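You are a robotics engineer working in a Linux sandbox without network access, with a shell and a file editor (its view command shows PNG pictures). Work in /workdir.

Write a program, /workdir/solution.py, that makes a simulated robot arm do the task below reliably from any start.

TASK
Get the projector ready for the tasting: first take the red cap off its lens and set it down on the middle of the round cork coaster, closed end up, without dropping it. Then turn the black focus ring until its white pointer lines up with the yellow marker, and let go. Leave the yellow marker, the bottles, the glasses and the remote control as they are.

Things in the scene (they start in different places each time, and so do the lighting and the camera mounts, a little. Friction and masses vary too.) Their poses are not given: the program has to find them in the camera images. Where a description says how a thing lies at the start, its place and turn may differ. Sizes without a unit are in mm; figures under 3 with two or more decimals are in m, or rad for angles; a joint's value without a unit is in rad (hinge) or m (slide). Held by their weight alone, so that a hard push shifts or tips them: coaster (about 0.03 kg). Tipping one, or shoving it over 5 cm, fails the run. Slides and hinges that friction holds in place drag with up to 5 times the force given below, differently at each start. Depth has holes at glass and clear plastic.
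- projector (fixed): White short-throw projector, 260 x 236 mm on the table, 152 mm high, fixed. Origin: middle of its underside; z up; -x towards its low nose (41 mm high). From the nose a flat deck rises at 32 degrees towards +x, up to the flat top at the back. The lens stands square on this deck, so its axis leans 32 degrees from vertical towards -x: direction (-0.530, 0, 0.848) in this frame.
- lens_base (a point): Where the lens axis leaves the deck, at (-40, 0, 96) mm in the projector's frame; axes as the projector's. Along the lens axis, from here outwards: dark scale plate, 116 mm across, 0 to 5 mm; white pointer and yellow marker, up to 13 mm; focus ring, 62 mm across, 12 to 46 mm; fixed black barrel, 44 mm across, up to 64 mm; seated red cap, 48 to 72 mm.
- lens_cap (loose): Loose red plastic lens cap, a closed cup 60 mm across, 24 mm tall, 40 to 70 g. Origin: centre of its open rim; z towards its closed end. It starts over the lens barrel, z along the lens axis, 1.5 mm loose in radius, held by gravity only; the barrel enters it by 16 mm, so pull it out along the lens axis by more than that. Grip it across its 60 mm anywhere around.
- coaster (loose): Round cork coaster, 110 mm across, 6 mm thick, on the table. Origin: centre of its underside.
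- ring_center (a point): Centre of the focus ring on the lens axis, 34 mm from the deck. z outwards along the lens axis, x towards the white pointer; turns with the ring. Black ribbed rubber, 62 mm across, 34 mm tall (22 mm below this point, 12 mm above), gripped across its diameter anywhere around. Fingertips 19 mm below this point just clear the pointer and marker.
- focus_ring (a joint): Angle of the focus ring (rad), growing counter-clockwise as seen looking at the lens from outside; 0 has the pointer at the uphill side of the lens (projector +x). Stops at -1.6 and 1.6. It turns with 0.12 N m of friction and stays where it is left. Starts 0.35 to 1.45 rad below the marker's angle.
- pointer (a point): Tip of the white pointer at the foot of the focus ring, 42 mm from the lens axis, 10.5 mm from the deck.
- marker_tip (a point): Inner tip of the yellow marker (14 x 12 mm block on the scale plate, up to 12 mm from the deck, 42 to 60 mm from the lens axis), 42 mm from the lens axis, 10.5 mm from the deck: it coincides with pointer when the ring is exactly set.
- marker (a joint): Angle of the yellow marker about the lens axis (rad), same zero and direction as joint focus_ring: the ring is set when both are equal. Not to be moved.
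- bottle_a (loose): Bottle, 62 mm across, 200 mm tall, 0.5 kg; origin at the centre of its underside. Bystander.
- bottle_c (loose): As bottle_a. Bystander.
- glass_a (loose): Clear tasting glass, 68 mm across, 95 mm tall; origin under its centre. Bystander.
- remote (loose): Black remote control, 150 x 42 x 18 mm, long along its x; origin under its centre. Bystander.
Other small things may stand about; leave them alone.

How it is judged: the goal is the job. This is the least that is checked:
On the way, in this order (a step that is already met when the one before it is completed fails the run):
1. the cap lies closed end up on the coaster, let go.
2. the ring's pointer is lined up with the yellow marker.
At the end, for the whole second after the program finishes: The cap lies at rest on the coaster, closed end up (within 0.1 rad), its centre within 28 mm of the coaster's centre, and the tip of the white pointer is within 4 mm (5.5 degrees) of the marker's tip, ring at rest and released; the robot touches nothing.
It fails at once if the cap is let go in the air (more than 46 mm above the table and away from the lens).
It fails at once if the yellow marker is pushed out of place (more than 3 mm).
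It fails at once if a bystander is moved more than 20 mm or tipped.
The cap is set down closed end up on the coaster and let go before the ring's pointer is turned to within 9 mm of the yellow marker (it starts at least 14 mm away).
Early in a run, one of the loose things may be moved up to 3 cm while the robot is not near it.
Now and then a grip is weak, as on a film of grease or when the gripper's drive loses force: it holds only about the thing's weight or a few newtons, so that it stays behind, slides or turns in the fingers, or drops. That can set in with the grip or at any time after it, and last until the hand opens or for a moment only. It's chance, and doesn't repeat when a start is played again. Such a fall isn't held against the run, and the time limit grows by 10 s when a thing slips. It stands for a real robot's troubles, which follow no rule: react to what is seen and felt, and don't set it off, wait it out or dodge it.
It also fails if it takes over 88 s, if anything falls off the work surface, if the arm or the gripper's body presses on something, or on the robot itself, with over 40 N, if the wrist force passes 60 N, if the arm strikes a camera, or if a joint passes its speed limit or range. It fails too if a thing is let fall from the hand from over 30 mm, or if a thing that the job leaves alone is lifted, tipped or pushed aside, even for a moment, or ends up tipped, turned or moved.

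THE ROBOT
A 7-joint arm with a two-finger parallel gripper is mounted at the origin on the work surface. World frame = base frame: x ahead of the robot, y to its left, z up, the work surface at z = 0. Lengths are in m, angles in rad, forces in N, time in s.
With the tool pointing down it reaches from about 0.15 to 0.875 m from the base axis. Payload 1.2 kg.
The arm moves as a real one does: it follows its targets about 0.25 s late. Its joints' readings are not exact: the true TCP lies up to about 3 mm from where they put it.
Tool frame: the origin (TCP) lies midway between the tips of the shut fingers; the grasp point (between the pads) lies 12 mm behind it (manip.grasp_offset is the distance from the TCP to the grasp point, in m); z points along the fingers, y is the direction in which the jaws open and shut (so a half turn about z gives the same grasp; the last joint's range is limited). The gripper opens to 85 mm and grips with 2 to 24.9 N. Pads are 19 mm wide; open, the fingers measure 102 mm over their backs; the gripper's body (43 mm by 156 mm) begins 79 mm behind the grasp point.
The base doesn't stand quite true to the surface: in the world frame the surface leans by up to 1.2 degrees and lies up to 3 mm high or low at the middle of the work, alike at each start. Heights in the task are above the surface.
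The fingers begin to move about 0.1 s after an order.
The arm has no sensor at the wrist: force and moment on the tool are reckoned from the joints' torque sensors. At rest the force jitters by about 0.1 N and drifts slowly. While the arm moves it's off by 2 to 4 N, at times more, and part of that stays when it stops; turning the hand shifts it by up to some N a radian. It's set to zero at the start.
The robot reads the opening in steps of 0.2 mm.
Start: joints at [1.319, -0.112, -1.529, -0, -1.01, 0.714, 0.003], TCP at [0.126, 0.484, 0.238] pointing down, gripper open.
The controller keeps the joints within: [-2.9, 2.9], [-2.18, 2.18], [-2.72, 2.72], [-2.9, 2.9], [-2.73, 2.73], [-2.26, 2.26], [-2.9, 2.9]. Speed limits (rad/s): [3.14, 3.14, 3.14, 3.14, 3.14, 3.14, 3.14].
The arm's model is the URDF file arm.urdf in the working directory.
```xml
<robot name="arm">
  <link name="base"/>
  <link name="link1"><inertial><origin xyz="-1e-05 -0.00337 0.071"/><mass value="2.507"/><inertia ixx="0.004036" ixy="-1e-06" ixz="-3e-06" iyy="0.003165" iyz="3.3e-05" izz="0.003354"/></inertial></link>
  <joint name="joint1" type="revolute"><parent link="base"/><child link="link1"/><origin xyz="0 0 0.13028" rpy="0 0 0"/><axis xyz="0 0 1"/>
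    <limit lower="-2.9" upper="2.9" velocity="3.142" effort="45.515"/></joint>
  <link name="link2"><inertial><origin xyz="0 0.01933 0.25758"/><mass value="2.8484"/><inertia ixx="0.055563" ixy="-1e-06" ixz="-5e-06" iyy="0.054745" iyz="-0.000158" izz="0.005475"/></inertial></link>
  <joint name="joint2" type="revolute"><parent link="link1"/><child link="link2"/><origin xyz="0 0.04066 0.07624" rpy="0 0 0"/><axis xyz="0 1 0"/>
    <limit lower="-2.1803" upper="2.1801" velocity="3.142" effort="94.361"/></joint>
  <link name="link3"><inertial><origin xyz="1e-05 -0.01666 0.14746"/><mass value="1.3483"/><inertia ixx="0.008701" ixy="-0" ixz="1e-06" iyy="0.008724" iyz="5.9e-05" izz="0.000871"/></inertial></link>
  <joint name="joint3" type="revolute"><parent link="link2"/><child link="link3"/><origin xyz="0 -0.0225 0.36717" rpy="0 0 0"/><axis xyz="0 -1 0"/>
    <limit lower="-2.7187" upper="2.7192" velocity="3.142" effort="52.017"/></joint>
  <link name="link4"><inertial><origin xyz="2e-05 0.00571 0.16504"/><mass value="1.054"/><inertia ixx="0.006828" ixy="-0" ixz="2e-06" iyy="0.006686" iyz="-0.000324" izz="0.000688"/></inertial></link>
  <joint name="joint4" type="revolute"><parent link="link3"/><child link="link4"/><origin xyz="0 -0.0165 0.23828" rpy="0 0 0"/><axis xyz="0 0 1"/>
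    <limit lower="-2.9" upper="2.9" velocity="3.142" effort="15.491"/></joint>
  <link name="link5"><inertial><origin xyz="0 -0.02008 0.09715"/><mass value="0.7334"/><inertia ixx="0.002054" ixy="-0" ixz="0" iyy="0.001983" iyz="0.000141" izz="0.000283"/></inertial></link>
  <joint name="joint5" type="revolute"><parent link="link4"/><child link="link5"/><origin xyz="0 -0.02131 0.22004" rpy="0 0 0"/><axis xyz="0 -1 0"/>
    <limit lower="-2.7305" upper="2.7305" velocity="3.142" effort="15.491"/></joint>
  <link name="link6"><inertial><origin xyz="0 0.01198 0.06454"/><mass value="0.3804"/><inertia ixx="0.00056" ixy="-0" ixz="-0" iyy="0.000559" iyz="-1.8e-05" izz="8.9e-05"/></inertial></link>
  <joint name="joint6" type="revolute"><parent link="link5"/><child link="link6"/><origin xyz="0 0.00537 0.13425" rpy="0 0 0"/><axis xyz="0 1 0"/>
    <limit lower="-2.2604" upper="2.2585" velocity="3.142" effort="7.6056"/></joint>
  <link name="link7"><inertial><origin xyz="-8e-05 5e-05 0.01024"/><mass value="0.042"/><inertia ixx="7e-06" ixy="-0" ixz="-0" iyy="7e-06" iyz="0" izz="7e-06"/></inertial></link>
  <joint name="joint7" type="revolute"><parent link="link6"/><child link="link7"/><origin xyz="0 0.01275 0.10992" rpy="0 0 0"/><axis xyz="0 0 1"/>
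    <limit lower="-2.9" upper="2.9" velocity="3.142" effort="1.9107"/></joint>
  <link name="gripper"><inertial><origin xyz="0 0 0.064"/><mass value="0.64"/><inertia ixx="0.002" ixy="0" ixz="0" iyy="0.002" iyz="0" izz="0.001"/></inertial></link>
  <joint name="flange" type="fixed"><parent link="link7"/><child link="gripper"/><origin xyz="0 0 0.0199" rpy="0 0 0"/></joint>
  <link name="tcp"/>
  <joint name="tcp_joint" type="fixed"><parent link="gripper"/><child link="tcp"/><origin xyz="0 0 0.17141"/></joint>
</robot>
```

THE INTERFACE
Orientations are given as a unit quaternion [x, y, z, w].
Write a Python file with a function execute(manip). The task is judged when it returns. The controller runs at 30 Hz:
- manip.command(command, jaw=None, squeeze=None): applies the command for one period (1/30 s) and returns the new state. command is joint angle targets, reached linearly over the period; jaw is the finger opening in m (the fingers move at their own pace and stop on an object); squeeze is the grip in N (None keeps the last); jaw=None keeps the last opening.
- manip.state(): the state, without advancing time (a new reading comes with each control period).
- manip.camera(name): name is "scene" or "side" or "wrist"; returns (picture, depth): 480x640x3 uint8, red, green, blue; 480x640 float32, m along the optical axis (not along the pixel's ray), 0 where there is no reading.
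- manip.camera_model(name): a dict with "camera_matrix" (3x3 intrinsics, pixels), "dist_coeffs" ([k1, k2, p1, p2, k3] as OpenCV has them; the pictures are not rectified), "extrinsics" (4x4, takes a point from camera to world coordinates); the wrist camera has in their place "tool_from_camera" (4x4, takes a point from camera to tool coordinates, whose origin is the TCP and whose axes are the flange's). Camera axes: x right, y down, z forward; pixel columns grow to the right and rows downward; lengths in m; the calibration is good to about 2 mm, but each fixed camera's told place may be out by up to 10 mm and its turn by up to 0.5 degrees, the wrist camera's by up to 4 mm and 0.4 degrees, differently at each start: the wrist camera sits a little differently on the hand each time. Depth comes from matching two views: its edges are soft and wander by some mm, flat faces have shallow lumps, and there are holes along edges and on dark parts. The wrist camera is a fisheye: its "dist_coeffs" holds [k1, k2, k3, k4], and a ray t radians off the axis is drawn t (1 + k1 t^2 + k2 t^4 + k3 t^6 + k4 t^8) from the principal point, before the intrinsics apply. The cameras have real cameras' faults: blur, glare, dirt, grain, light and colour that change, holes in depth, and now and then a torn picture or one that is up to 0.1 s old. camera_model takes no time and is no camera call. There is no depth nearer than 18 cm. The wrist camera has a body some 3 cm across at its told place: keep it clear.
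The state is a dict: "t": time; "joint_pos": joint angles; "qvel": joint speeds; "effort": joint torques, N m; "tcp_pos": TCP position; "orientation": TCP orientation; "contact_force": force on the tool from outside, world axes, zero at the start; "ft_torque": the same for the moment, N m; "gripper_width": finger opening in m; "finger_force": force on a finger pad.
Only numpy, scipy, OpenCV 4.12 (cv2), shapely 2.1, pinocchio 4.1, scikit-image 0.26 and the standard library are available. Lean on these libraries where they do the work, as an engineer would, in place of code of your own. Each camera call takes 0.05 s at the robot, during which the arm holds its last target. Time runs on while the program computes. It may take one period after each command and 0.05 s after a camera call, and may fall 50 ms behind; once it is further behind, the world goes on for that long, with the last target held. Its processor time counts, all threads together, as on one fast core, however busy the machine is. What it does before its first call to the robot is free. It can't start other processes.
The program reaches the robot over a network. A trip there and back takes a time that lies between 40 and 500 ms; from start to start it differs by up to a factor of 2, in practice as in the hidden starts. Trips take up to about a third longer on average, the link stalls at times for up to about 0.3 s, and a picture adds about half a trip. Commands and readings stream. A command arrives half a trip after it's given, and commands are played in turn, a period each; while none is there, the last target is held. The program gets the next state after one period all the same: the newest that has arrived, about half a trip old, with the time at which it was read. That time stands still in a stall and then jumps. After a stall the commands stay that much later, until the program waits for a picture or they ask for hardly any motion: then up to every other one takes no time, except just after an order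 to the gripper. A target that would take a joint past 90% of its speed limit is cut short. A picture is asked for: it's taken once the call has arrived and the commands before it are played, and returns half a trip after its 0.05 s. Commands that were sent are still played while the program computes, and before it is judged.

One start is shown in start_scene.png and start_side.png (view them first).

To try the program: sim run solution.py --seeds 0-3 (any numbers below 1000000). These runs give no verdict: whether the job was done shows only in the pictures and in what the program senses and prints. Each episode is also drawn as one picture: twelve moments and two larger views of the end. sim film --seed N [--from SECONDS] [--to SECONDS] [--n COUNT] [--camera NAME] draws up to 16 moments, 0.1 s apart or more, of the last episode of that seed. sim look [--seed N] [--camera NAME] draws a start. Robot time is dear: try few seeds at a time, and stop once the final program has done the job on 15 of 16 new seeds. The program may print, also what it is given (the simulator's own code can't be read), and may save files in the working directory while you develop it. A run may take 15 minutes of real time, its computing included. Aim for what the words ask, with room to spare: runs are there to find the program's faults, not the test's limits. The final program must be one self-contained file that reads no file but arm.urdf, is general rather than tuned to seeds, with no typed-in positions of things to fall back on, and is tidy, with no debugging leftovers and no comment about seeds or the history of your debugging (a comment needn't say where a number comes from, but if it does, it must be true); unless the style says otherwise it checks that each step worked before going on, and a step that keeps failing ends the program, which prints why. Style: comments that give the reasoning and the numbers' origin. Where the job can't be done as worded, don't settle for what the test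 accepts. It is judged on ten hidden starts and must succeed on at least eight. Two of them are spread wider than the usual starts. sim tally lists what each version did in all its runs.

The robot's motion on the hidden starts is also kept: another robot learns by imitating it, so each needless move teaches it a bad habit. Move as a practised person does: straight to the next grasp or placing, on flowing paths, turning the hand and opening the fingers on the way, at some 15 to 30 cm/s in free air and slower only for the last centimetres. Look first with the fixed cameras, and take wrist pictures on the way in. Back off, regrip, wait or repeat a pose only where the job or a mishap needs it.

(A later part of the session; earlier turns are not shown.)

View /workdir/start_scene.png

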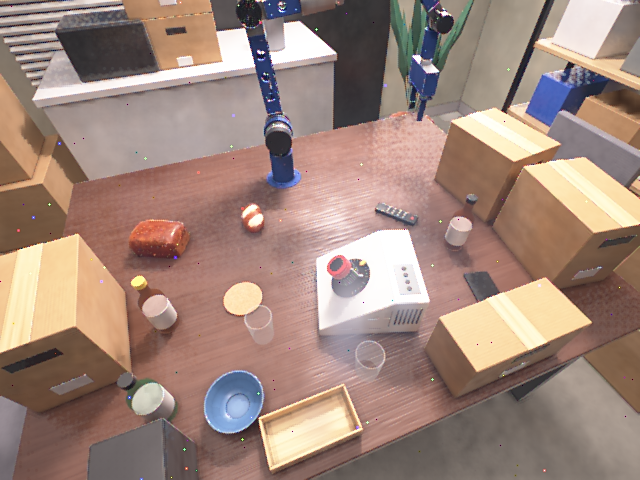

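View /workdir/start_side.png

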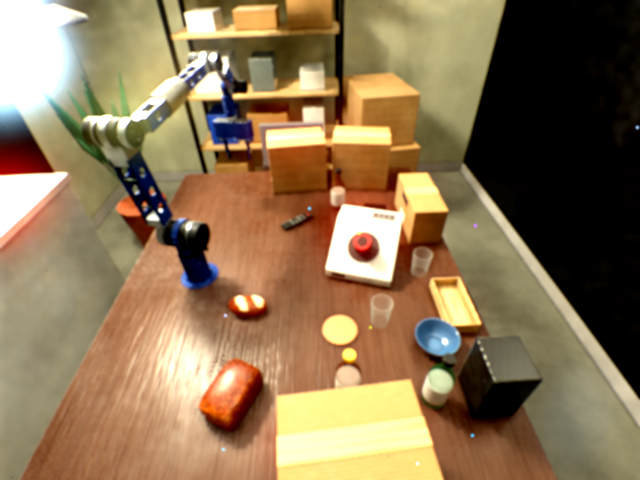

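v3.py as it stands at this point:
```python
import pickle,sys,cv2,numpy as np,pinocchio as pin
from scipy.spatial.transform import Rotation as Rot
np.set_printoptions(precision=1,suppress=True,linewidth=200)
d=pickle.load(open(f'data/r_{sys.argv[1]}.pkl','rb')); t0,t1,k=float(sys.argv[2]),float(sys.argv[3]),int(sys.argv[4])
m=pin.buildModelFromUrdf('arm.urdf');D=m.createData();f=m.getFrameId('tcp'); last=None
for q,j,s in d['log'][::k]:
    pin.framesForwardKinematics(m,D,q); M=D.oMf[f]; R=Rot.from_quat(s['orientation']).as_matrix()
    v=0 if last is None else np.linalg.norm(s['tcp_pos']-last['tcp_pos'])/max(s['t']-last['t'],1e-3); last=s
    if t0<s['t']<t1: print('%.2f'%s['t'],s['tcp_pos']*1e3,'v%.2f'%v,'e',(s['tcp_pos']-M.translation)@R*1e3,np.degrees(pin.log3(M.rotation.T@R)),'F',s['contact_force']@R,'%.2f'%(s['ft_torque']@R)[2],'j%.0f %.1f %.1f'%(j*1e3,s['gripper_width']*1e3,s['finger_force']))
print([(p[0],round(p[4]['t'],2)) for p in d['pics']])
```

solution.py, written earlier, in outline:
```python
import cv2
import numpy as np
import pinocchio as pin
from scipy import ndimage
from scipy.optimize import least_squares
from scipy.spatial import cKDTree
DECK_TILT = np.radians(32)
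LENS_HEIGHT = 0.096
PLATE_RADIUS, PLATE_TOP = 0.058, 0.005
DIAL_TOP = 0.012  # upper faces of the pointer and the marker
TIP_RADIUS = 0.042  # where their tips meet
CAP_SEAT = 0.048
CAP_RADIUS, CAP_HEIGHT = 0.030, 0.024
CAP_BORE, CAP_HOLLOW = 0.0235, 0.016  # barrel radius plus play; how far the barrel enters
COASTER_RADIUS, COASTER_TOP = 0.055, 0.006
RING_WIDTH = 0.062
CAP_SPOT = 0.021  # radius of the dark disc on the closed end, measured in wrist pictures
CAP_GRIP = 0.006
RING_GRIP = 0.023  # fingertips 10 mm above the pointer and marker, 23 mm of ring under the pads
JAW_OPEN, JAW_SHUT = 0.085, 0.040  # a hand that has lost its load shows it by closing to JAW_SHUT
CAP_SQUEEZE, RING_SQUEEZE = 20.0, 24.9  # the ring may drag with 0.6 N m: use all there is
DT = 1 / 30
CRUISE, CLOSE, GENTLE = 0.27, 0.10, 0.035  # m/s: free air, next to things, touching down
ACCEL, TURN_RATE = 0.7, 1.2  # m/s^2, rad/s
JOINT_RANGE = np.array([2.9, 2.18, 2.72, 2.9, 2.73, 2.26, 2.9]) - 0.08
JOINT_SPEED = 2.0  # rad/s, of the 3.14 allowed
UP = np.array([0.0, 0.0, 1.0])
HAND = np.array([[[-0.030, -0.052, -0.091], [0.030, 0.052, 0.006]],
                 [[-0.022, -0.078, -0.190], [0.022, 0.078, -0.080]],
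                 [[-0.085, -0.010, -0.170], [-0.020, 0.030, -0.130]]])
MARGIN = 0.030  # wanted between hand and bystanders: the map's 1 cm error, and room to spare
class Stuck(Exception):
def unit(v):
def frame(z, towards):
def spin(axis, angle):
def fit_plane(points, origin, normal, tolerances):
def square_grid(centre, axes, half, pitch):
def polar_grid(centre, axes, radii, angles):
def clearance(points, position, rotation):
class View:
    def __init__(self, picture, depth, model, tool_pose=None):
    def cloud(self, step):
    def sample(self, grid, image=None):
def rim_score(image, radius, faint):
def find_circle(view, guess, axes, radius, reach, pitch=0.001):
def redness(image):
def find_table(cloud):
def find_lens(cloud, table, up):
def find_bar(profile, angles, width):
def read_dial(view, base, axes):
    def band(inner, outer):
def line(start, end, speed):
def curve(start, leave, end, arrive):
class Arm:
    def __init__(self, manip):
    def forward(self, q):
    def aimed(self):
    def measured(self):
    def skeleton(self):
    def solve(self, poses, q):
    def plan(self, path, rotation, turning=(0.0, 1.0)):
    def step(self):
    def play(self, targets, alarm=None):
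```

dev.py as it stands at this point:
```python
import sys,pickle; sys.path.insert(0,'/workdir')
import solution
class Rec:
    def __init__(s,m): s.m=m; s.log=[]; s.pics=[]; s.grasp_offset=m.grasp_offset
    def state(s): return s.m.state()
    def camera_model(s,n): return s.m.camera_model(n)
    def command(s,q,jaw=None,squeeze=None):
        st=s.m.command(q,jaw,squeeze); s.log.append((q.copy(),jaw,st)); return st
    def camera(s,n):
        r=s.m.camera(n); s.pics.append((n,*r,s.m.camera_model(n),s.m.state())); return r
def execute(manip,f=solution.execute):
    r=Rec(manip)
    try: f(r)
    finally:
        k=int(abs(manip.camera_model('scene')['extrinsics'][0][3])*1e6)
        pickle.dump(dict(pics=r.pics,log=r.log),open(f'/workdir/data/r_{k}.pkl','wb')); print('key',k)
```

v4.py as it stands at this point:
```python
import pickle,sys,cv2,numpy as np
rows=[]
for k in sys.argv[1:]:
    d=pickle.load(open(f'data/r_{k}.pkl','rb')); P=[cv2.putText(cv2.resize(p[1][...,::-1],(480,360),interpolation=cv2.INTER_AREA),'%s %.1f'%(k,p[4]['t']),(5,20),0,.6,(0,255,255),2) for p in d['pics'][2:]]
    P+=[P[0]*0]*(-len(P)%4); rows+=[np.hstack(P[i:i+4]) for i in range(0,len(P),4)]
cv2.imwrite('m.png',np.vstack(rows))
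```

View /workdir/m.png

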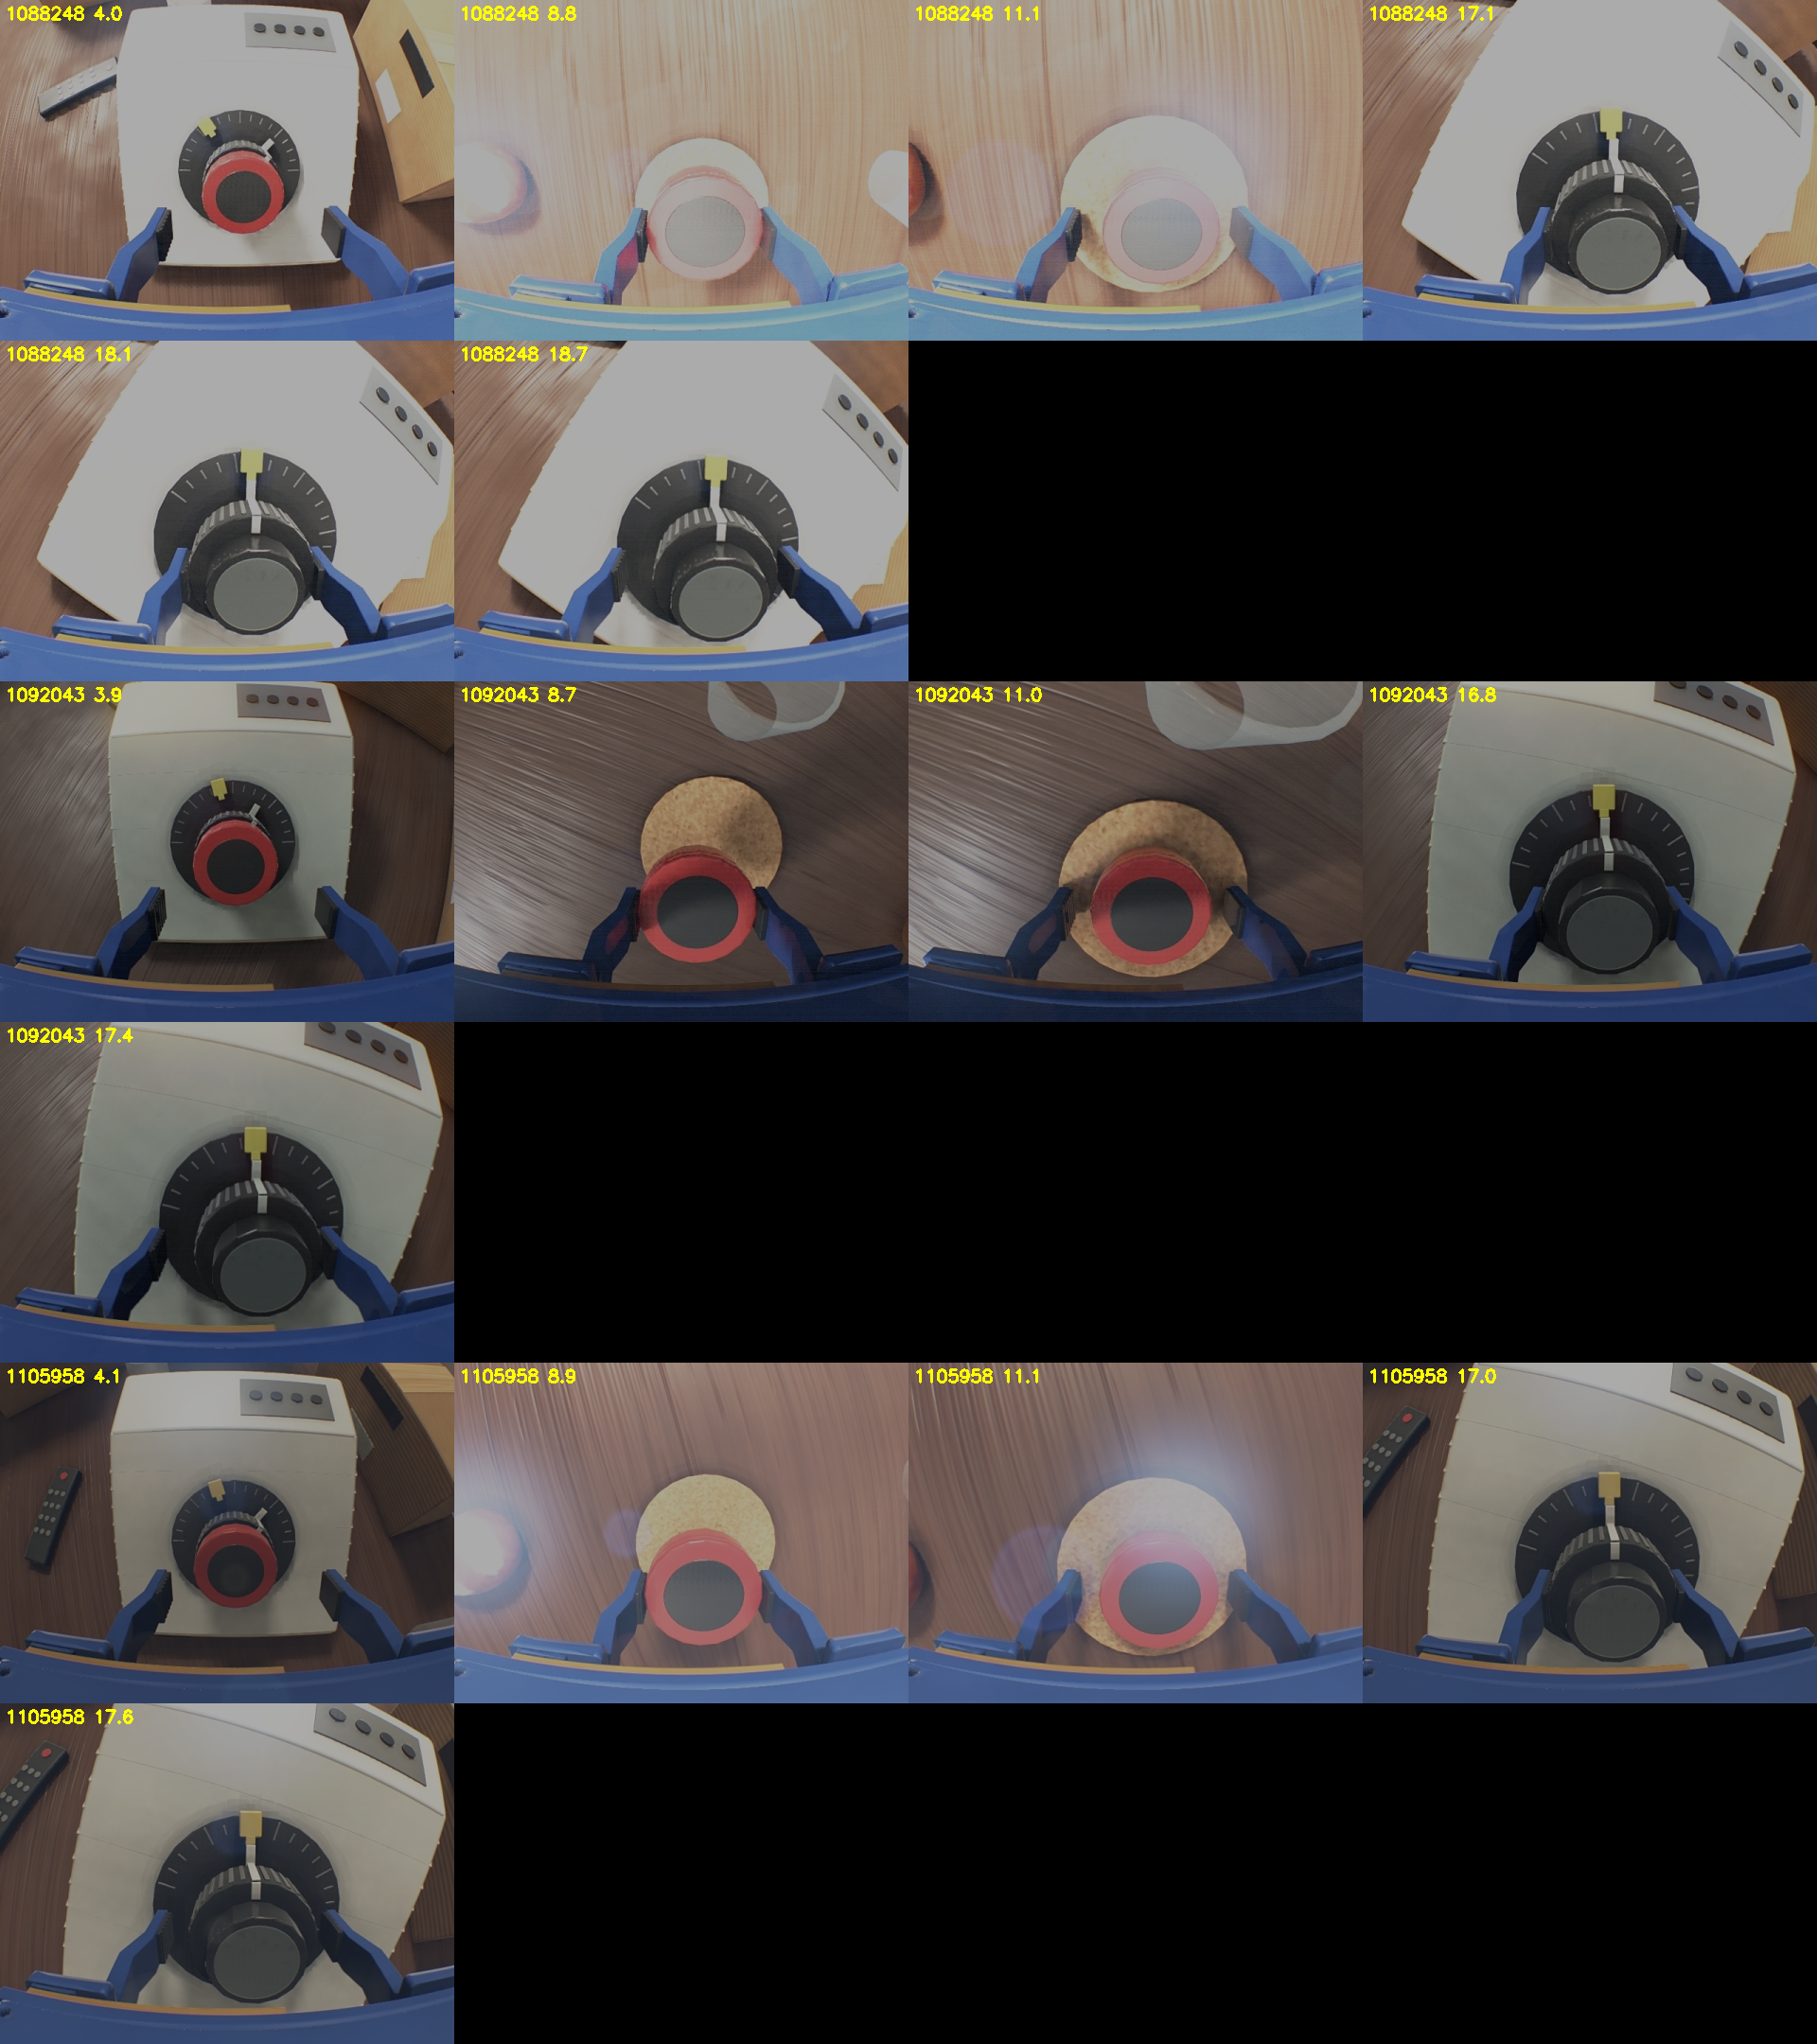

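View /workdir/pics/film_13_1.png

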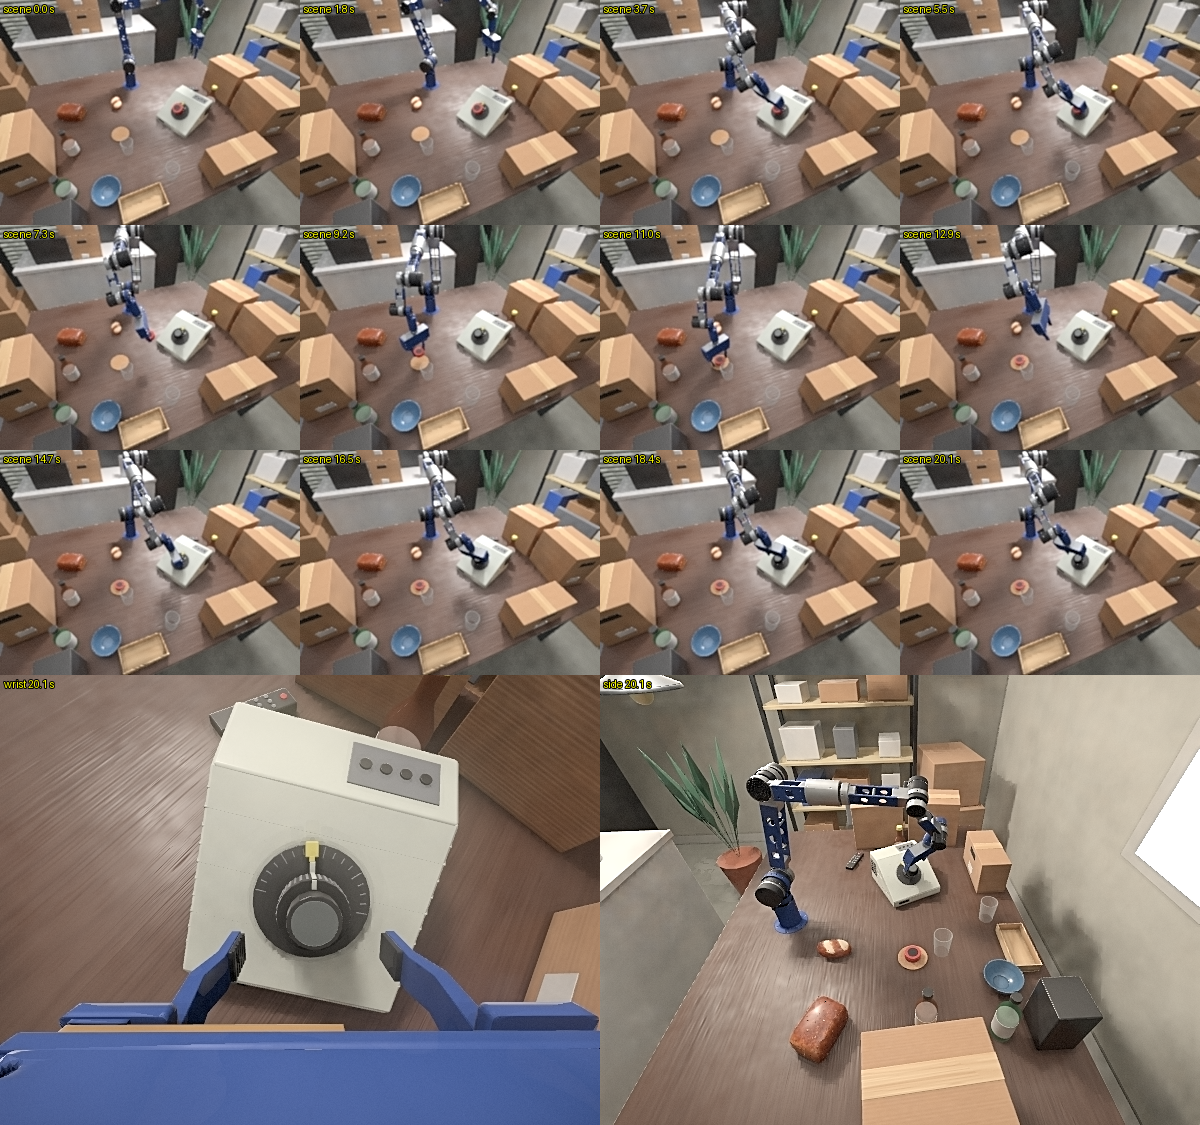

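```bash
cd /workdir; sed -i 's/^import solution/import solution, numpy as np; np.set_printoptions(precision=3,suppress=True,legacy="1.25")/' dev.py; sim run dev.py --seeds 3-10 | grep -v drawn; cat > v5.py <<'E'
import pickle,glob,numpy as np,os,sys
for f in sorted(glob.glob('data/r_*'),key=os.path.getmtime)[-int(sys.argv[1]):]:
    d=pickle.load(open(f,'rb')); o=[];last=None
    for q,j,s in d['log']:
        if j<.06 and s['gripper_width']<.066:
            k=(round(s['gripper_width']*500)*2,round(s['finger_force']/2)*2)
            if k!=last: o.append('%.1f:%d/%dN'%(s['t'],*k))
            last=k
    print(f,' '.join(o))
E
python3 v5.py 8
```

```text
seed 3: ran (20.75 s, 0.24 s of it while the program computed)
  peaks (forces smoothed over 0.04 s; joint_speed as a share of its limit): {'wrist_N': 4.25, 'joint_speed': 0.4}
  printed:
    lens 0.8423995971679688 (-0.5597271806472033, 0.2743453045053522) [5.117 6.176 0.   ]
    centred [ 0.07   0.01  -0.002]
    coaster 0.5942201614379883 [ 15.219 -12.349   3.179] [0.027 0.004 1.   ] [0.015 0.005 1.   ]
    placed 0.7275433540344238 [ 1.477 -1.158 23.987]
    dial 17.23 0.6687475442886353 (0.2580410676600148, 0.2741353864098979) [ 0.979 -0.108  5.   ]
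    dial 17.95 0.6617215871810913 (0.2694146569590945, 0.2811257550291332) [ 0.946 -0.668  5.   ]
    key 1106510
seed 4: ran (20.98 s, 0.24 s of it while the program computed)
  peaks (forces smoothed over 0.04 s; joint_speed as a share of its limit): {'wrist_N': 7.23, 'joint_speed': 0.47}
  printed:
    lens 0.8937856554985046 (-0.5471777081070818, 0.30478933104621636) [ 0.163 -1.045  0.   ]
    centred [ 0.528 -0.136 -0.011]
    coaster 0.4880906939506531 [-32.163 -35.387  -6.761] [0.027 0.002 1.   ] [ 0.022 -0.003  1.   ]
    placed 0.47725600004196167 [ 1.657 -1.373 23.965]
    dial 16.77 0.6750159859657288 (0.28550668051921557, 0.3114411212550316) [ 1.041 -0.17   5.   ]
    dial 17.72 0.6753034591674805 (0.31136249690126017, 0.3102895385569504) [ 1.031 -0.142  5.   ]
    dial 18.31 0.7163439393043518 (0.29939068081223497, 0.30219336230246874) [1.249 0.852 5.   ]
    key 1103708
seed 5: ran (22.66 s, 0.14 s of it while the program computed)
  peaks (forces smoothed over 0.04 s; joint_speed as a share of its limit): {'wrist_N': 8.82, 'joint_speed': 0.37}
  printed:
    lens 0.8723775148391724 (-0.6386384868059033, 0.3024757778624312) [-0.791  8.006  0.   ]
    centred [-0.459  0.329  0.008]
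    coaster 0.596209704875946 [-24.966 -39.514  -7.346] [0.024 0.001 1.   ] [ 0.018 -0.001  1.   ]
    placed 0.6303589344024658 [ 1.195 -9.226 23.971]
    dial 18.04 0.68160080909729 (0.26983389186928447, 0.30134927972604164) [1.081 0.876 5.   ]
    dial 19.13 0.6835329532623291 (0.30121208233285107, 0.3018289835400458) [1.084 0.937 5.   ]
    dial 19.88 0.66383957862854 (0.2978300828286517, 0.29943438197901406) [1.15  0.914 5.   ]
    key 1096215
seed 6: ran (20.33 s, 0.44 s of it while the program computed)
  peaks (forces smoothed over 0.04 s; joint_speed as a share of its limit): {'wrist_N': 7.4, 'joint_speed': 0.32}
  printed:
    lens 0.8144880533218384 (-0.427453681591522, -0.005115181181228875) [-2.877  7.185  0.   ]
    centred [-0.235  0.001  0.004]
    coaster 0.5367993116378784 [17.143 -7.199 -2.149] [0.026 0.003 1.   ] [ 0.013 -0.001  1.   ]
    placed 0.7214679718017578 [ 2.207 -1.458 23.973]
    dial 16.81 0.6470546722412109 (-0.006977863573307258, -0.00898447041459819) [ 0.194 -0.055  5.   ]
    dial 17.59 0.6582015752792358 (-0.010716987863998797, -0.01327067896379531) [0.041 0.159 5.   ]
    key 1090713
seed 7: ran (19.5 s, 0.18 s of it while the program computed)
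  peaks (forces smoothed over 0.04 s; joint_speed as a share of its limit): {'wrist_N': 6.68, 'joint_speed': 0.37}
  printed:
    lens 0.819238007068634 (-0.6414495029730356, 0.18123579407208387) [-3.954  3.21  -0.   ]
    centred [ 0.465 -0.242 -0.008]
    coaster 0.5668247938156128 [-15.402 -13.608  -5.918] [0.025 0.006 1.   ] [ 0.02  -0.001  1.   ]
    placed 0.7614494562149048 [-1.    -1.555 24.023]
    dial 16.22 0.672360897064209 (0.17725815931737768, 0.1771093358817865) [ 0.1   -0.008  5.   ]
    dial 16.82 0.6316167712211609 (0.17828332109605724, 0.1774650357725949) [0.168 0.14  5.   ]
    key 1080711
seed 8: ran (19.82 s, 0.14 s of it while the program computed)
  peaks (forces smoothed over 0.04 s; joint_speed as a share of its limit): {'wrist_N': 7.89, 'joint_speed': 0.36}
  printed:
    lens 0.8225604891777039 (-0.6539025605887486, 0.12211019821744712) [ 4.073 15.087  0.   ]
    centred [ 0.529 -0.158 -0.014]
    coaster 0.4945615530014038 [9.28  7.825 2.575] [0.021 0.002 1.   ] [0.017 0.005 1.   ]
    placed 0.38458865880966187 [-1.875 -0.763 24.039]
    dial 16.51 0.6727560758590698 (0.11405369151400739, 0.11895873779576668) [ 0.965 -0.027  5.   ]
    dial 17.07 0.6597829461097717 (0.11822421565240805, 0.12151175362361367) [ 1.116 -0.02   5.   ]
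    key 1123126
seed 9: ran (20.29 s, 0.23 s of it while the program computed)
  peaks (forces smoothed over 0.04 s; joint_speed as a share of its limit): {'wrist_N': 5.08, 'joint_speed': 0.36}
  printed:
    lens 0.7915772199630737 (-0.7222672953862777, 0.0077491796844554855) [-4.935 -2.012 -0.   ]
    centred [-0.449  0.043  0.01 ]
    coaster 0.516947865486145 [23.26  -0.318  3.807] [ 0.023 -0.004  1.   ] [ 0.018 -0.006  1.   ]
    placed 0.5575740933418274 [ 1.837 -1.34  23.962]
    dial 16.98 0.615485429763794 (0.008999768198717123, 0.009751600830319987) [ 0.016 -0.792  5.   ]
    dial 17.58 0.6256906390190125 (-0.011871611172731097, -0.008257314114115573) [0.018 0.814 5.   ]
    key 1092842
seed 10: ran (19.65 s, 0.12 s of it while the program computed)
  peaks (forces smoothed over 0.04 s; joint_speed as a share of its limit): {'wrist_N': 7.13, 'joint_speed': 0.38}
  printed:
    lens 0.8437161445617676 (-0.6263016249205464, 0.4049415694662108) [-14.812   4.77    0.   ]
    centred [ 1.41  -1.705 -0.034]
    coaster 0.5147120356559753 [-27.896 -32.012  -5.355] [ 0.026 -0.002  1.   ] [ 0.017 -0.005  1.   ]
    placed 0.8389416337013245 [-1.738 -0.042 24.032]
    dial 16.39 0.6569662094116211 (0.4237745391186275, 0.4147403675061043) [-0.863 -2.072  5.   ]
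    dial 16.98 0.6935490369796753 (0.428749283361271, 0.41779960995189724) [ 0.151 -0.898  5.   ]
    key 1091059
8 run
data/r_1106510.pkl 6.1:66/0N 6.1:60/20N 6.4:60/18N 15.0:62/24N
data/r_1103708.pkl 6.3:66/0N 6.3:62/2N 6.4:60/20N 14.8:62/0N 14.8:62/24N
data/r_1090713.pkl 6.3:66/0N 6.4:62/2N 6.4:60/20N 15.1:66/0N 15.1:62/24N
data/r_1096215.pkl 6.2:64/0N 6.2:62/2N 6.3:60/20N 15.8:62/0N 15.8:62/24N
data/r_1080711.pkl 5.3:62/0N 5.3:60/20N 14.2:62/24N
data/r_1123126.pkl 6.0:66/0N 6.0:60/20N 14.5:64/0N 14.5:62/24N
data/r_1091059.pkl 6.0:66/0N 6.1:62/2N 6.1:60/20N 14.2:66/0N 14.2:62/26N 14.3:62/24N
data/r_1092842.pkl 5.5:64/0N 5.5:60/20N 6.3:60/18N 6.3:60/16N 15.0:64/2N 15.1:62/24N
```

```bash
cd /workdir; cat > v6.py <<'E'
import pickle,sys,cv2,numpy as np
P=[]
for k in sys.argv[1:]:
    d=pickle.load(open(f'data/r_{k}.pkl','rb')); W=[p for p in d['pics'] if p[0]=='wrist']
    P+=[cv2.putText(cv2.resize(p[1][80:440,110:590,::-1],(320,240),interpolation=cv2.INTER_AREA),'%s %.1f'%(k,p[4]['t']),(5,20),0,.6,(0,255,255),2) for p in (W[1],W[2],W[-1])]
P+=[P[0]*0]*(-len(P)%6)
cv2.imwrite('m.png',np.vstack([np.hstack(P[i:i+6]) for i in range(0,len(P),6)]))
E
python3 v6.py 1106510 1103708 1096215 1090713 1080711 1123126 1092842 1091059; python3 v3.py 1092842 5.3 11.5 3; python3 v3.py 1096215 9 12.5 3
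```

View /workdir/m.png

```text
5.32 [523.1 154.2 139.3] v0.00 e [-1.1  0.3  0. ] [-0.  -0.  -0.1] F [-0.1  1.1 -0.7] -0.08 j40 84.5 0.0
5.42 [523.2 154.1 139.1] v0.00 e [-1.   0.3  0.2] [-0.  -0.  -0.1] F [-0.2  0.9 -0.6] -0.06 j40 75.6 0.0
5.52 [523.2 153.8 138.9] v0.00 e [-0.7  0.2  0.2] [-0.  -0.  -0.1] F [ 0.2  0.8 -0.5] -0.06 j40 63.2 0.2
5.62 [523.  153.8 138.9] v0.00 e [-0.6  0.4  0.2] [-0.1 -0.  -0.1] F [-0.4  1.1 -0.2] -0.06 j40 60.1 20.0
5.72 [522.8 153.7 138.9] v0.00 e [-0.5  0.6  0.4] [-0.1 -0.   0.3] F [-0.2  0.6  0.3] 0.01 j40 60.1 20.0
5.82 [522.7 153.6 138.8] v0.00 e [-0.4  0.6  3.5] [-0.1 -0.   0.4] F [-0.2  0.5  0.3] 0.01 j40 60.1 20.0
5.92 [522.7 153.6 138.8] v0.00 e [-0.4  0.6 12.6] [-0.1 -0.1  0.4] F [-0.4  0.6  0.4] 0.01 j40 60.1 20.0
6.02 [522.7 153.6 138.9] v0.00 e [-0.4  0.6 25.9] [-0.1 -0.2  0.4] F [-1.6  0.4  1.2] 0.00 j40 60.1 20.0
6.12 [522.4 153.2 139.5] v0.01 e [-0.4  0.8 41.4] [-0.2 -0.6  0.4] F [-3.2 -0.5  2.5] 0.00 j40 60.1 20.0
6.22 [521.5 150.2 144.3] v0.06 e [-9.2 -2.1 54.2] [-0.3 -1.8  0.2] F [-2.3 -1.4  5.2] 0.11 j40 60.1 20.0
6.32 [520.9 141.7 152.8] v0.12 e [-24.7  -9.   59.3] [-0.4 -2.9 -0.1] F [2.4 0.4 3. ] 0.10 j40 60.1 17.3
6.42 [521.1 130.  164.3] v0.16 e [-42.4 -17.7  57.8] [-0.1 -4.3  0.1] F [ 1.  -0.1  2.9] 0.05 j40 60.1 16.5
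6.52 [518.  116.9 175.8] v0.18 e [-60.  -23.8  53.1] [-0.  -5.3  0.1] F [-0.2 -1.2  3.1] 0.06 j40 60.1 16.5
6.62 [511.1 100.1 183.8] v0.20 e [-72.9 -27.4  47.2] [-0.1 -5.8 -0.2] F [-0.5  0.1  2.9] -0.01 j40 60.1 16.5
6.72 [503.2  78.  188. ] v0.24 e [-79.7 -30.2  40.2] [ 0.  -6.1 -0.2] F [0.3 0.2 3.3] -0.01 j40 60.1 16.5
6.82 [494.6  54.4 190.9] v0.25 e [-84.6 -32.6  32.4] [ 0.2 -6.2 -0.2] F [-0.7  0.4  1.9] -0.08 j40 60.1 16.5
6.92 [485.7  29.9 192.3] v0.26 e [-87.8 -34.8  24.5] [ 0.4 -6.2 -0.3] F [-0.6 -1.   1.6] 0.02 j40 60.1 16.5
7.02 [474.9   5.6 190.8] v0.27 e [-89.6 -35.4  18.5] [ 0.5 -6.2 -0.2] F [-0.3  1.2  2.1] -0.11 j40 60.1 16.5
7.12 [463.9 -18.9 187.9] v0.27 e [-90.7 -35.6  12.9] [ 0.5 -6.2 -0.2] F [-0.1 -0.2  2.4] 0.00 j40 60.1 16.5
7.22 [452.7 -43.3 184.1] v0.27 e [-91.2 -35.7   7.4] [ 0.5 -6.2 -0.1] F [-0.1 -0.   2.7] -0.03 j40 60.1 16.5
7.32 [441.  -67.7 179.5] v0.27 e [-91.3 -35.3   2. ] [ 0.4 -6.2 -0. ] F [-1.2 -0.5  2.1] -0.03 j40 60.1 16.5
7.42 [429.7 -92.3 174.3] v0.28 e [-90.7 -35.1  -3.6] [ 0.5 -6.2  0.1] F [-1.6 -0.1  2.1] -0.11 j40 60.1 16.5
7.52 [ 417.9 -116.9  168.3] v0.28 e [-89.7 -34.5  -9.3] [ 0.5 -6.2  0.2] F [-1.5 -0.6  1.2] -0.08 j40 60.1 16.5
7.62 [ 406.  -140.2  161.6] v0.27 e [-89.4 -33.5 -15.2] [ 0.4 -6.2  0.3] F [-1.  -0.1  1.4] -0.04 j40 60.1 16.5
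7.72 [ 394.7 -163.7  154.3] v0.27 e [-88.1 -33.2 -22. ] [ 0.4 -6.2  0.3] F [-2.  -1.   0.8] -0.06 j40 60.1 16.5
7.82 [ 383.4 -186.7  146.1] v0.27 e [-85.7 -32.3 -30.2] [ 0.4 -6.2  0.3] F [-1.7  0.2  2.1] -0.11 j40 60.1 16.5
7.92 [ 372.2 -209.4  136.9] v0.27 e [-78.2 -29.7 -39.8] [ 0.4 -5.9  0.4] F [-1.  -0.2  1.5] -0.04 j40 60.1 16.5
8.02 [ 361.2 -231.6  126.8] v0.27 e [-60.  -23.5 -46.7] [ 0.4 -4.9  0.4] F [-0.1 -0.   1.9] 0.01 j40 60.1 16.5
8.12 [ 351.4 -252.3  114.8] v0.26 e [-36.8 -16.2 -42.9] [ 0.5 -3.3  0.4] F [-0.5  0.   0.7] -0.06 j40 60.1 16.5
8.22 [ 342.4 -267.2   99.8] v0.23 e [-19.4  -8.9 -29.9] [ 0.3 -1.9  0.3] F [-1.1  1.1  1.1] -0.16 j40 60.1 16.5
8.32 [ 336.7 -275.6   86.5] v0.17 e [ -9.8  -4.3 -17. ] [ 0.1 -1.1  0.2] F [0.2 0.8 1.6] -0.04 j40 60.1 16.5
8.42 [ 335.1 -278.4   77.9] v0.09 e [-6.6 -3.1 -8.5] [ 0.2 -0.8  0.2] F [-0.3  0.8  1. ] -0.08 j40 60.1 16.5
8.52 [ 333.4 -281.3   73.5] v0.06 e [-3.4 -1.7 -4.2] [ 0.1 -0.4  0.1] F [-0.8  0.6  0.9] -0.08 j40 60.1 16.5
8.62 [ 332.6 -282.8   71.4] v0.03 e [-1.8 -1.1 -2.1] [ 0.1 -0.2  0. ] F [-1.5  0.7  0.7] -0.14 j40 60.1 16.5
8.95 [ 331.6 -284.2   69.6] v0.01 e [-0.3 -0.1 -0.7] [ 0. -0. -0.] F [-1.7  0.1  0.7] -0.10 j40 60.1 16.5
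9.05 [ 331.5 -284.3   69.5] v0.00 e [-0.   1.9 -3.7] [ 0. -0. -0.] F [-1.5 -0.1  0.9] -0.08 j40 60.1 16.5
9.15 [ 331.5 -284.4   69.3] v0.00 e [ 0.5  6.5 -9.7] [ 0. -0. -0.] F [-1.6  0.   0.6] -0.10 j40 60.1 16.5
9.25 [ 331.7 -284.6   68.5] v0.01 e [  1.2  12.3 -16.6] [-0. -0. -0.] F [-1.2  0.3  0.2] -0.10 j40 60.1 16.5
9.35 [ 332.4 -284.4   66. ] v0.03 e [  1.4  17.2 -22.4] [-0.1 -0.1  0.1] F [-1.2  1.1  0.5] -0.14 j40 60.1 16.5
9.45 [ 335.8 -284.7   61.3] v0.06 e [  1.7  17.3 -26.7] [-0.1 -0.1  0.1] F [-0.2  1.2  0.2] -0.10 j40 60.1 16.5
9.55 [ 340.5 -284.8   55. ] v0.08 e [  1.5  13.6 -28.1] [-0.1 -0.   0.1] F [0.7 0.8 0.3] -0.01 j40 60.1 16.5
9.65 [ 345.5 -285.    47.4] v0.09 e [  1.2   8.5 -25.7] [-0.  0.  0.] F [0.4 1.4 0.1] -0.07 j40 60.1 16.5
9.75 [ 350.  -285.4   39.3] v0.09 e [  1.3   3.8 -21.3] [0.1 0.1 0. ] F [-0.2  1.7 -0.5] -0.14 j40 60.1 16.5
9.85 [ 351.8 -285.    31.9] v0.08 e [  0.7   1.9 -17.3] [ 0.1  0.1 -0. ] F [-0.2  0.8 -0.6] -0.08 j40 60.1 16.5
9.95 [ 352.7 -284.7   25.9] v0.06 e [  0.4   0.9 -13.7] [ 0.  0. -0.] F [-0.1  0.3  0.2] -0.03 j40 60.1 16.5
10.05 [ 353.2 -284.6   21.3] v0.05 e [  0.3   0.4 -10. ] [ 0.  0. -0.] F [-0.1  1.   0.7] -0.06 j40 60.1 16.5
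10.15 [ 353.4 -284.5   17.5] v0.04 e [ 0.2  0.1 -6.3] [ 0.  0. -0.] F [0.2 0.8 0.5] -0.05 j40 60.1 16.5
10.25 [ 353.4 -284.4   14.7] v0.03 e [ 0.1  0.1 -3.5] [-0.  0. -0.] F [-0.1  0.5 -0. ] -0.03 j40 60.1 16.5
10.35 [ 353.3 -284.2   13.1] v0.02 e [-0.1  0.2 -2. ] [-0.  -0.   0.1] F [ 0.   0.4 -0.9] -0.01 j40 60.1 16.5
10.45 [ 353.3 -284.3   12.9] v0.00 e [-0.1  0.2 -1.7] [-0.1 -0.   0.4] F [-0.1  0.5 -1.8] -0.01 j40 60.1 16.5
10.55 [ 353.4 -284.4   12.1] v0.01 e [ 0.  0. -1.] [-0.  -0.   0.3] F [-0.1  0.3 -0.3] -0.00 j85 59.7 16.6
10.65 [ 353.3 -284.3   11.7] v0.00 e [-0.1  0.1 -0.6] [-0.  -0.   0.2] F [-0.1  0.6 -1.8] -0.02 j85 59.6 16.5
10.75 [ 353.4 -284.4   11.4] v0.00 e [-0.   0.  -0.2] [-0.  -0.   0.1] F [-0.   0.5 -0.3] -0.03 j85 61.7 0.0
10.85 [ 353.2 -284.2   10.8] v0.01 e [-0.1  0.2  0.3] [-0.  -0.   0.1] F [-0.1  0.5 -0.6] -0.03 j85 72.6 0.0
11.18 [ 353.1 -284.2   10.7] v0.00 e [-0.2  0.3  0.7] [-0. -0.  0.] F [-0.1  0.4 -0.5] -0.03 j85 84.6 0.0
11.28 [ 353.2 -284.2   10.7] v0.00 e [-0.1  0.2  3.8] [-0. -0.  0.] F [-0.1  0.5 -0.6] -0.04 j85 84.6 0.0
11.37 [ 353.2 -284.2   10.7] v0.00 e [-0.1  0.2 12.9] [-0.  0. -0.] F [-0.1  0.4 -0.5] -0.03 j85 84.6 0.0
11.47 [ 353.1 -284.2   10.7] v0.00 e [-0.1  0.3 27. ] [ 0.   0.2 -0.2] F [ 0.2  0.6 -0.4] -0.02 j85 84.6 0.0
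[('scene', 0.17), ('side', 0.39), ('wrist', 3.85), ('wrist', 8.85), ('wrist', 11.11), ('wrist', 16.98), ('wrist', 17.58)]
9.01 [ 479.8 -263.8   78.6] v0.04 e [-0.5 -0.2 -2.9] [ 0.  -0.3  0.1] F [-0.7 -1.6 -0.5] 0.04 j40 60.2 20.0
9.40 [ 479.4 -264.    75.9] v0.01 e [-0.2  0.  -0.4] [-0. -0. -0.] F [-1.2 -1.8 -1.7] 0.01 j40 60.2 20.0
9.50 [ 479.4 -264.    75.8] v0.00 e [-1.7  0.1 -2. ] [-0. -0. -0.] F [-1.  -1.8 -1.6] 0.03 j40 60.2 20.0
9.60 [ 479.4 -264.    75.8] v0.00 e [-6.2  0.4 -6.5] [-0. -0. -0.] F [-1.1 -1.9 -1.8] 0.03 j40 60.2 20.0
9.70 [ 479.4 -264.    75.6] v0.00 e [-13.2   0.8 -12.8] [ 0. -0. -0.] F [-1.2 -1.8 -1.7] 0.01 j40 60.2 20.0
9.79 [ 479.4 -264.1   74.9] v0.01 e [-20.6   1.1 -18.7] [ 0. -0. -0.] F [-1.6 -1.9 -1.9] -0.02 j40 60.2 20.0
9.90 [ 478.9 -264.9   72.4] v0.02 e [-27.1   1.4 -22.8] [ 0.  -0.  -0.2] F [-1.4 -1.4 -1.8] -0.02 j40 60.2 20.0
10.00 [ 477.5 -266.8   68.1] v0.05 e [-31.8   1.7 -25.6] [ 0.  -0.  -0.5] F [-3.1 -2.  -0.8] -0.02 j40 60.2 20.0
10.11 [ 472.7 -274.3   62.2] v0.10 e [-29.3   1.6 -27.3] [ 0.   0.  -0.2] F [-2.8 -2.3  0.2] -0.19 j40 60.2 20.0
10.20 [ 468.5 -281.    56.6] v0.11 e [-25.6   1.5 -29.9] [-0.  0. -0.] F [-2.4 -1.9 -0.5] -0.17 j40 60.2 20.0
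10.31 [ 463.1 -289.5   49.5] v0.11 e [-16.7   0.9 -29.6] [-0.   0.   0.2] F [-2.4 -2.8 -0.3] -0.07 j40 60.2 20.0
10.40 [ 459.7 -294.7   43. ] v0.10 e [-10.5   0.6 -27.5] [-0.   0.   0.3] F [-1.5 -2.1 -0.7] -0.06 j40 60.2 20.0
10.50 [ 456.8 -299.    35.5] v0.09 e [ -5.5   0.3 -23.5] [-0.   0.   0.2] F [-2.7 -0.9 -0.3] -0.37 j40 60.2 20.0
10.60 [ 455.  -301.4   28.2] v0.08 e [ -2.6   0.2 -19.3] [-0.   0.   0.1] F [-1.4 -1.7 -0.3] -0.05 j40 60.2 20.0
10.70 [ 454.1 -302.5   22.1] v0.06 e [ -1.2   0.2 -15.2] [-0.   0.   0.1] F [-1.1 -2.  -1.1] 0.03 j40 60.2 20.0
10.80 [ 453.8 -303.    17.3] v0.05 e [ -0.7   0.1 -10.9] [-0.  0.  0.] F [-0.8 -1.5 -2.1] 0.02 j40 60.2 20.0
10.91 [ 453.7 -303.2   13. ] v0.04 e [-0.5 -0.  -6.7] [-0.  0. -0.] F [-0.3 -1.5 -2. ] 0.12 j40 60.2 20.0
11.00 [ 453.6 -303.2   10.3] v0.03 e [-0.4  0.  -3.9] [-0. -0. -0.] F [-0.7 -1.7 -1.4] 0.07 j40 60.2 20.0
11.11 [ 453.5 -303.3    8.3] v0.02 e [-0.3  0.  -1.9] [-0. -0. -0.] F [-1.  -2.  -2.3] 0.06 j40 60.2 20.0
11.20 [ 453.5 -303.3    8.2] v0.00 e [-0.3 -0.  -1.8] [-0. -0.  0.] F [-1.1 -1.3 -4.6] 0.08 j40 60.2 20.0
11.31 [ 453.5 -303.3    8.1] v0.00 e [-0.3 -0.  -1.8] [-0. -0.  0.] F [-1.2 -0.8 -6.1] 0.08 j85 60.2 20.0
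11.41 [ 453.5 -303.3    8.1] v0.00 e [-0.3 -0.  -1.7] [-0. -0.  0.] F [-1.3 -0.3 -7.3] 0.05 j85 60.2 20.0
11.50 [ 453.8 -303.5    7.9] v0.00 e [-0.3 -0.4 -1.6] [ 0.1 -0.   0. ] F [-0.6 -0.4 -3.1] 0.07 j85 61.2 0.2
11.61 [ 455.2 -304.8    6.1] v0.02 e [-0.1 -2.3  0.3] [ 0.4 -0.   0.1] F [-1.8 -1.7 -1.4] -0.10 j85 72.3 0.0
12.01 [ 453.7 -303.9    5.4] v0.00 e [ 0.1 -0.6  1.1] [ 0.1 -0.   0. ] F [-0.8 -1.7 -0.9] 0.08 j85 84.6 0.0
12.11 [ 453.7 -303.9    5.4] v0.00 e [ 0.1 -0.5  4.3] [ 0.1 -0.   0. ] F [-0.8 -1.9 -0.8] 0.11 j85 84.6 0.0
12.21 [ 453.7 -303.9    5.4] v0.00 e [ 0.1 -0.5 13.4] [ 0.1  0.  -0. ] F [-0.7 -1.9 -0.6] 0.09 j85 84.6 0.0
12.31 [ 453.6 -303.9    5.4] v0.00 e [ 0.1 -0.5 27.2] [ 0.2  0.2 -0.2] F [-0.6 -1.8 -0.6] 0.11 j85 84.6 0.0
12.41 [ 453.4 -303.7    5.3] v0.00 e [ 2.1 -1.  44.8] [ 0.3  0.8 -0.9] F [-0.6 -2.1 -0.5] 0.12 j85 84.6 0.0
[('scene', 0.21), ('side', 0.52), ('wrist', 4.34), ('wrist', 9.34), ('wrist', 11.95), ('wrist', 18.04), ('wrist', 19.13), ('wrist', 19.88)]
```

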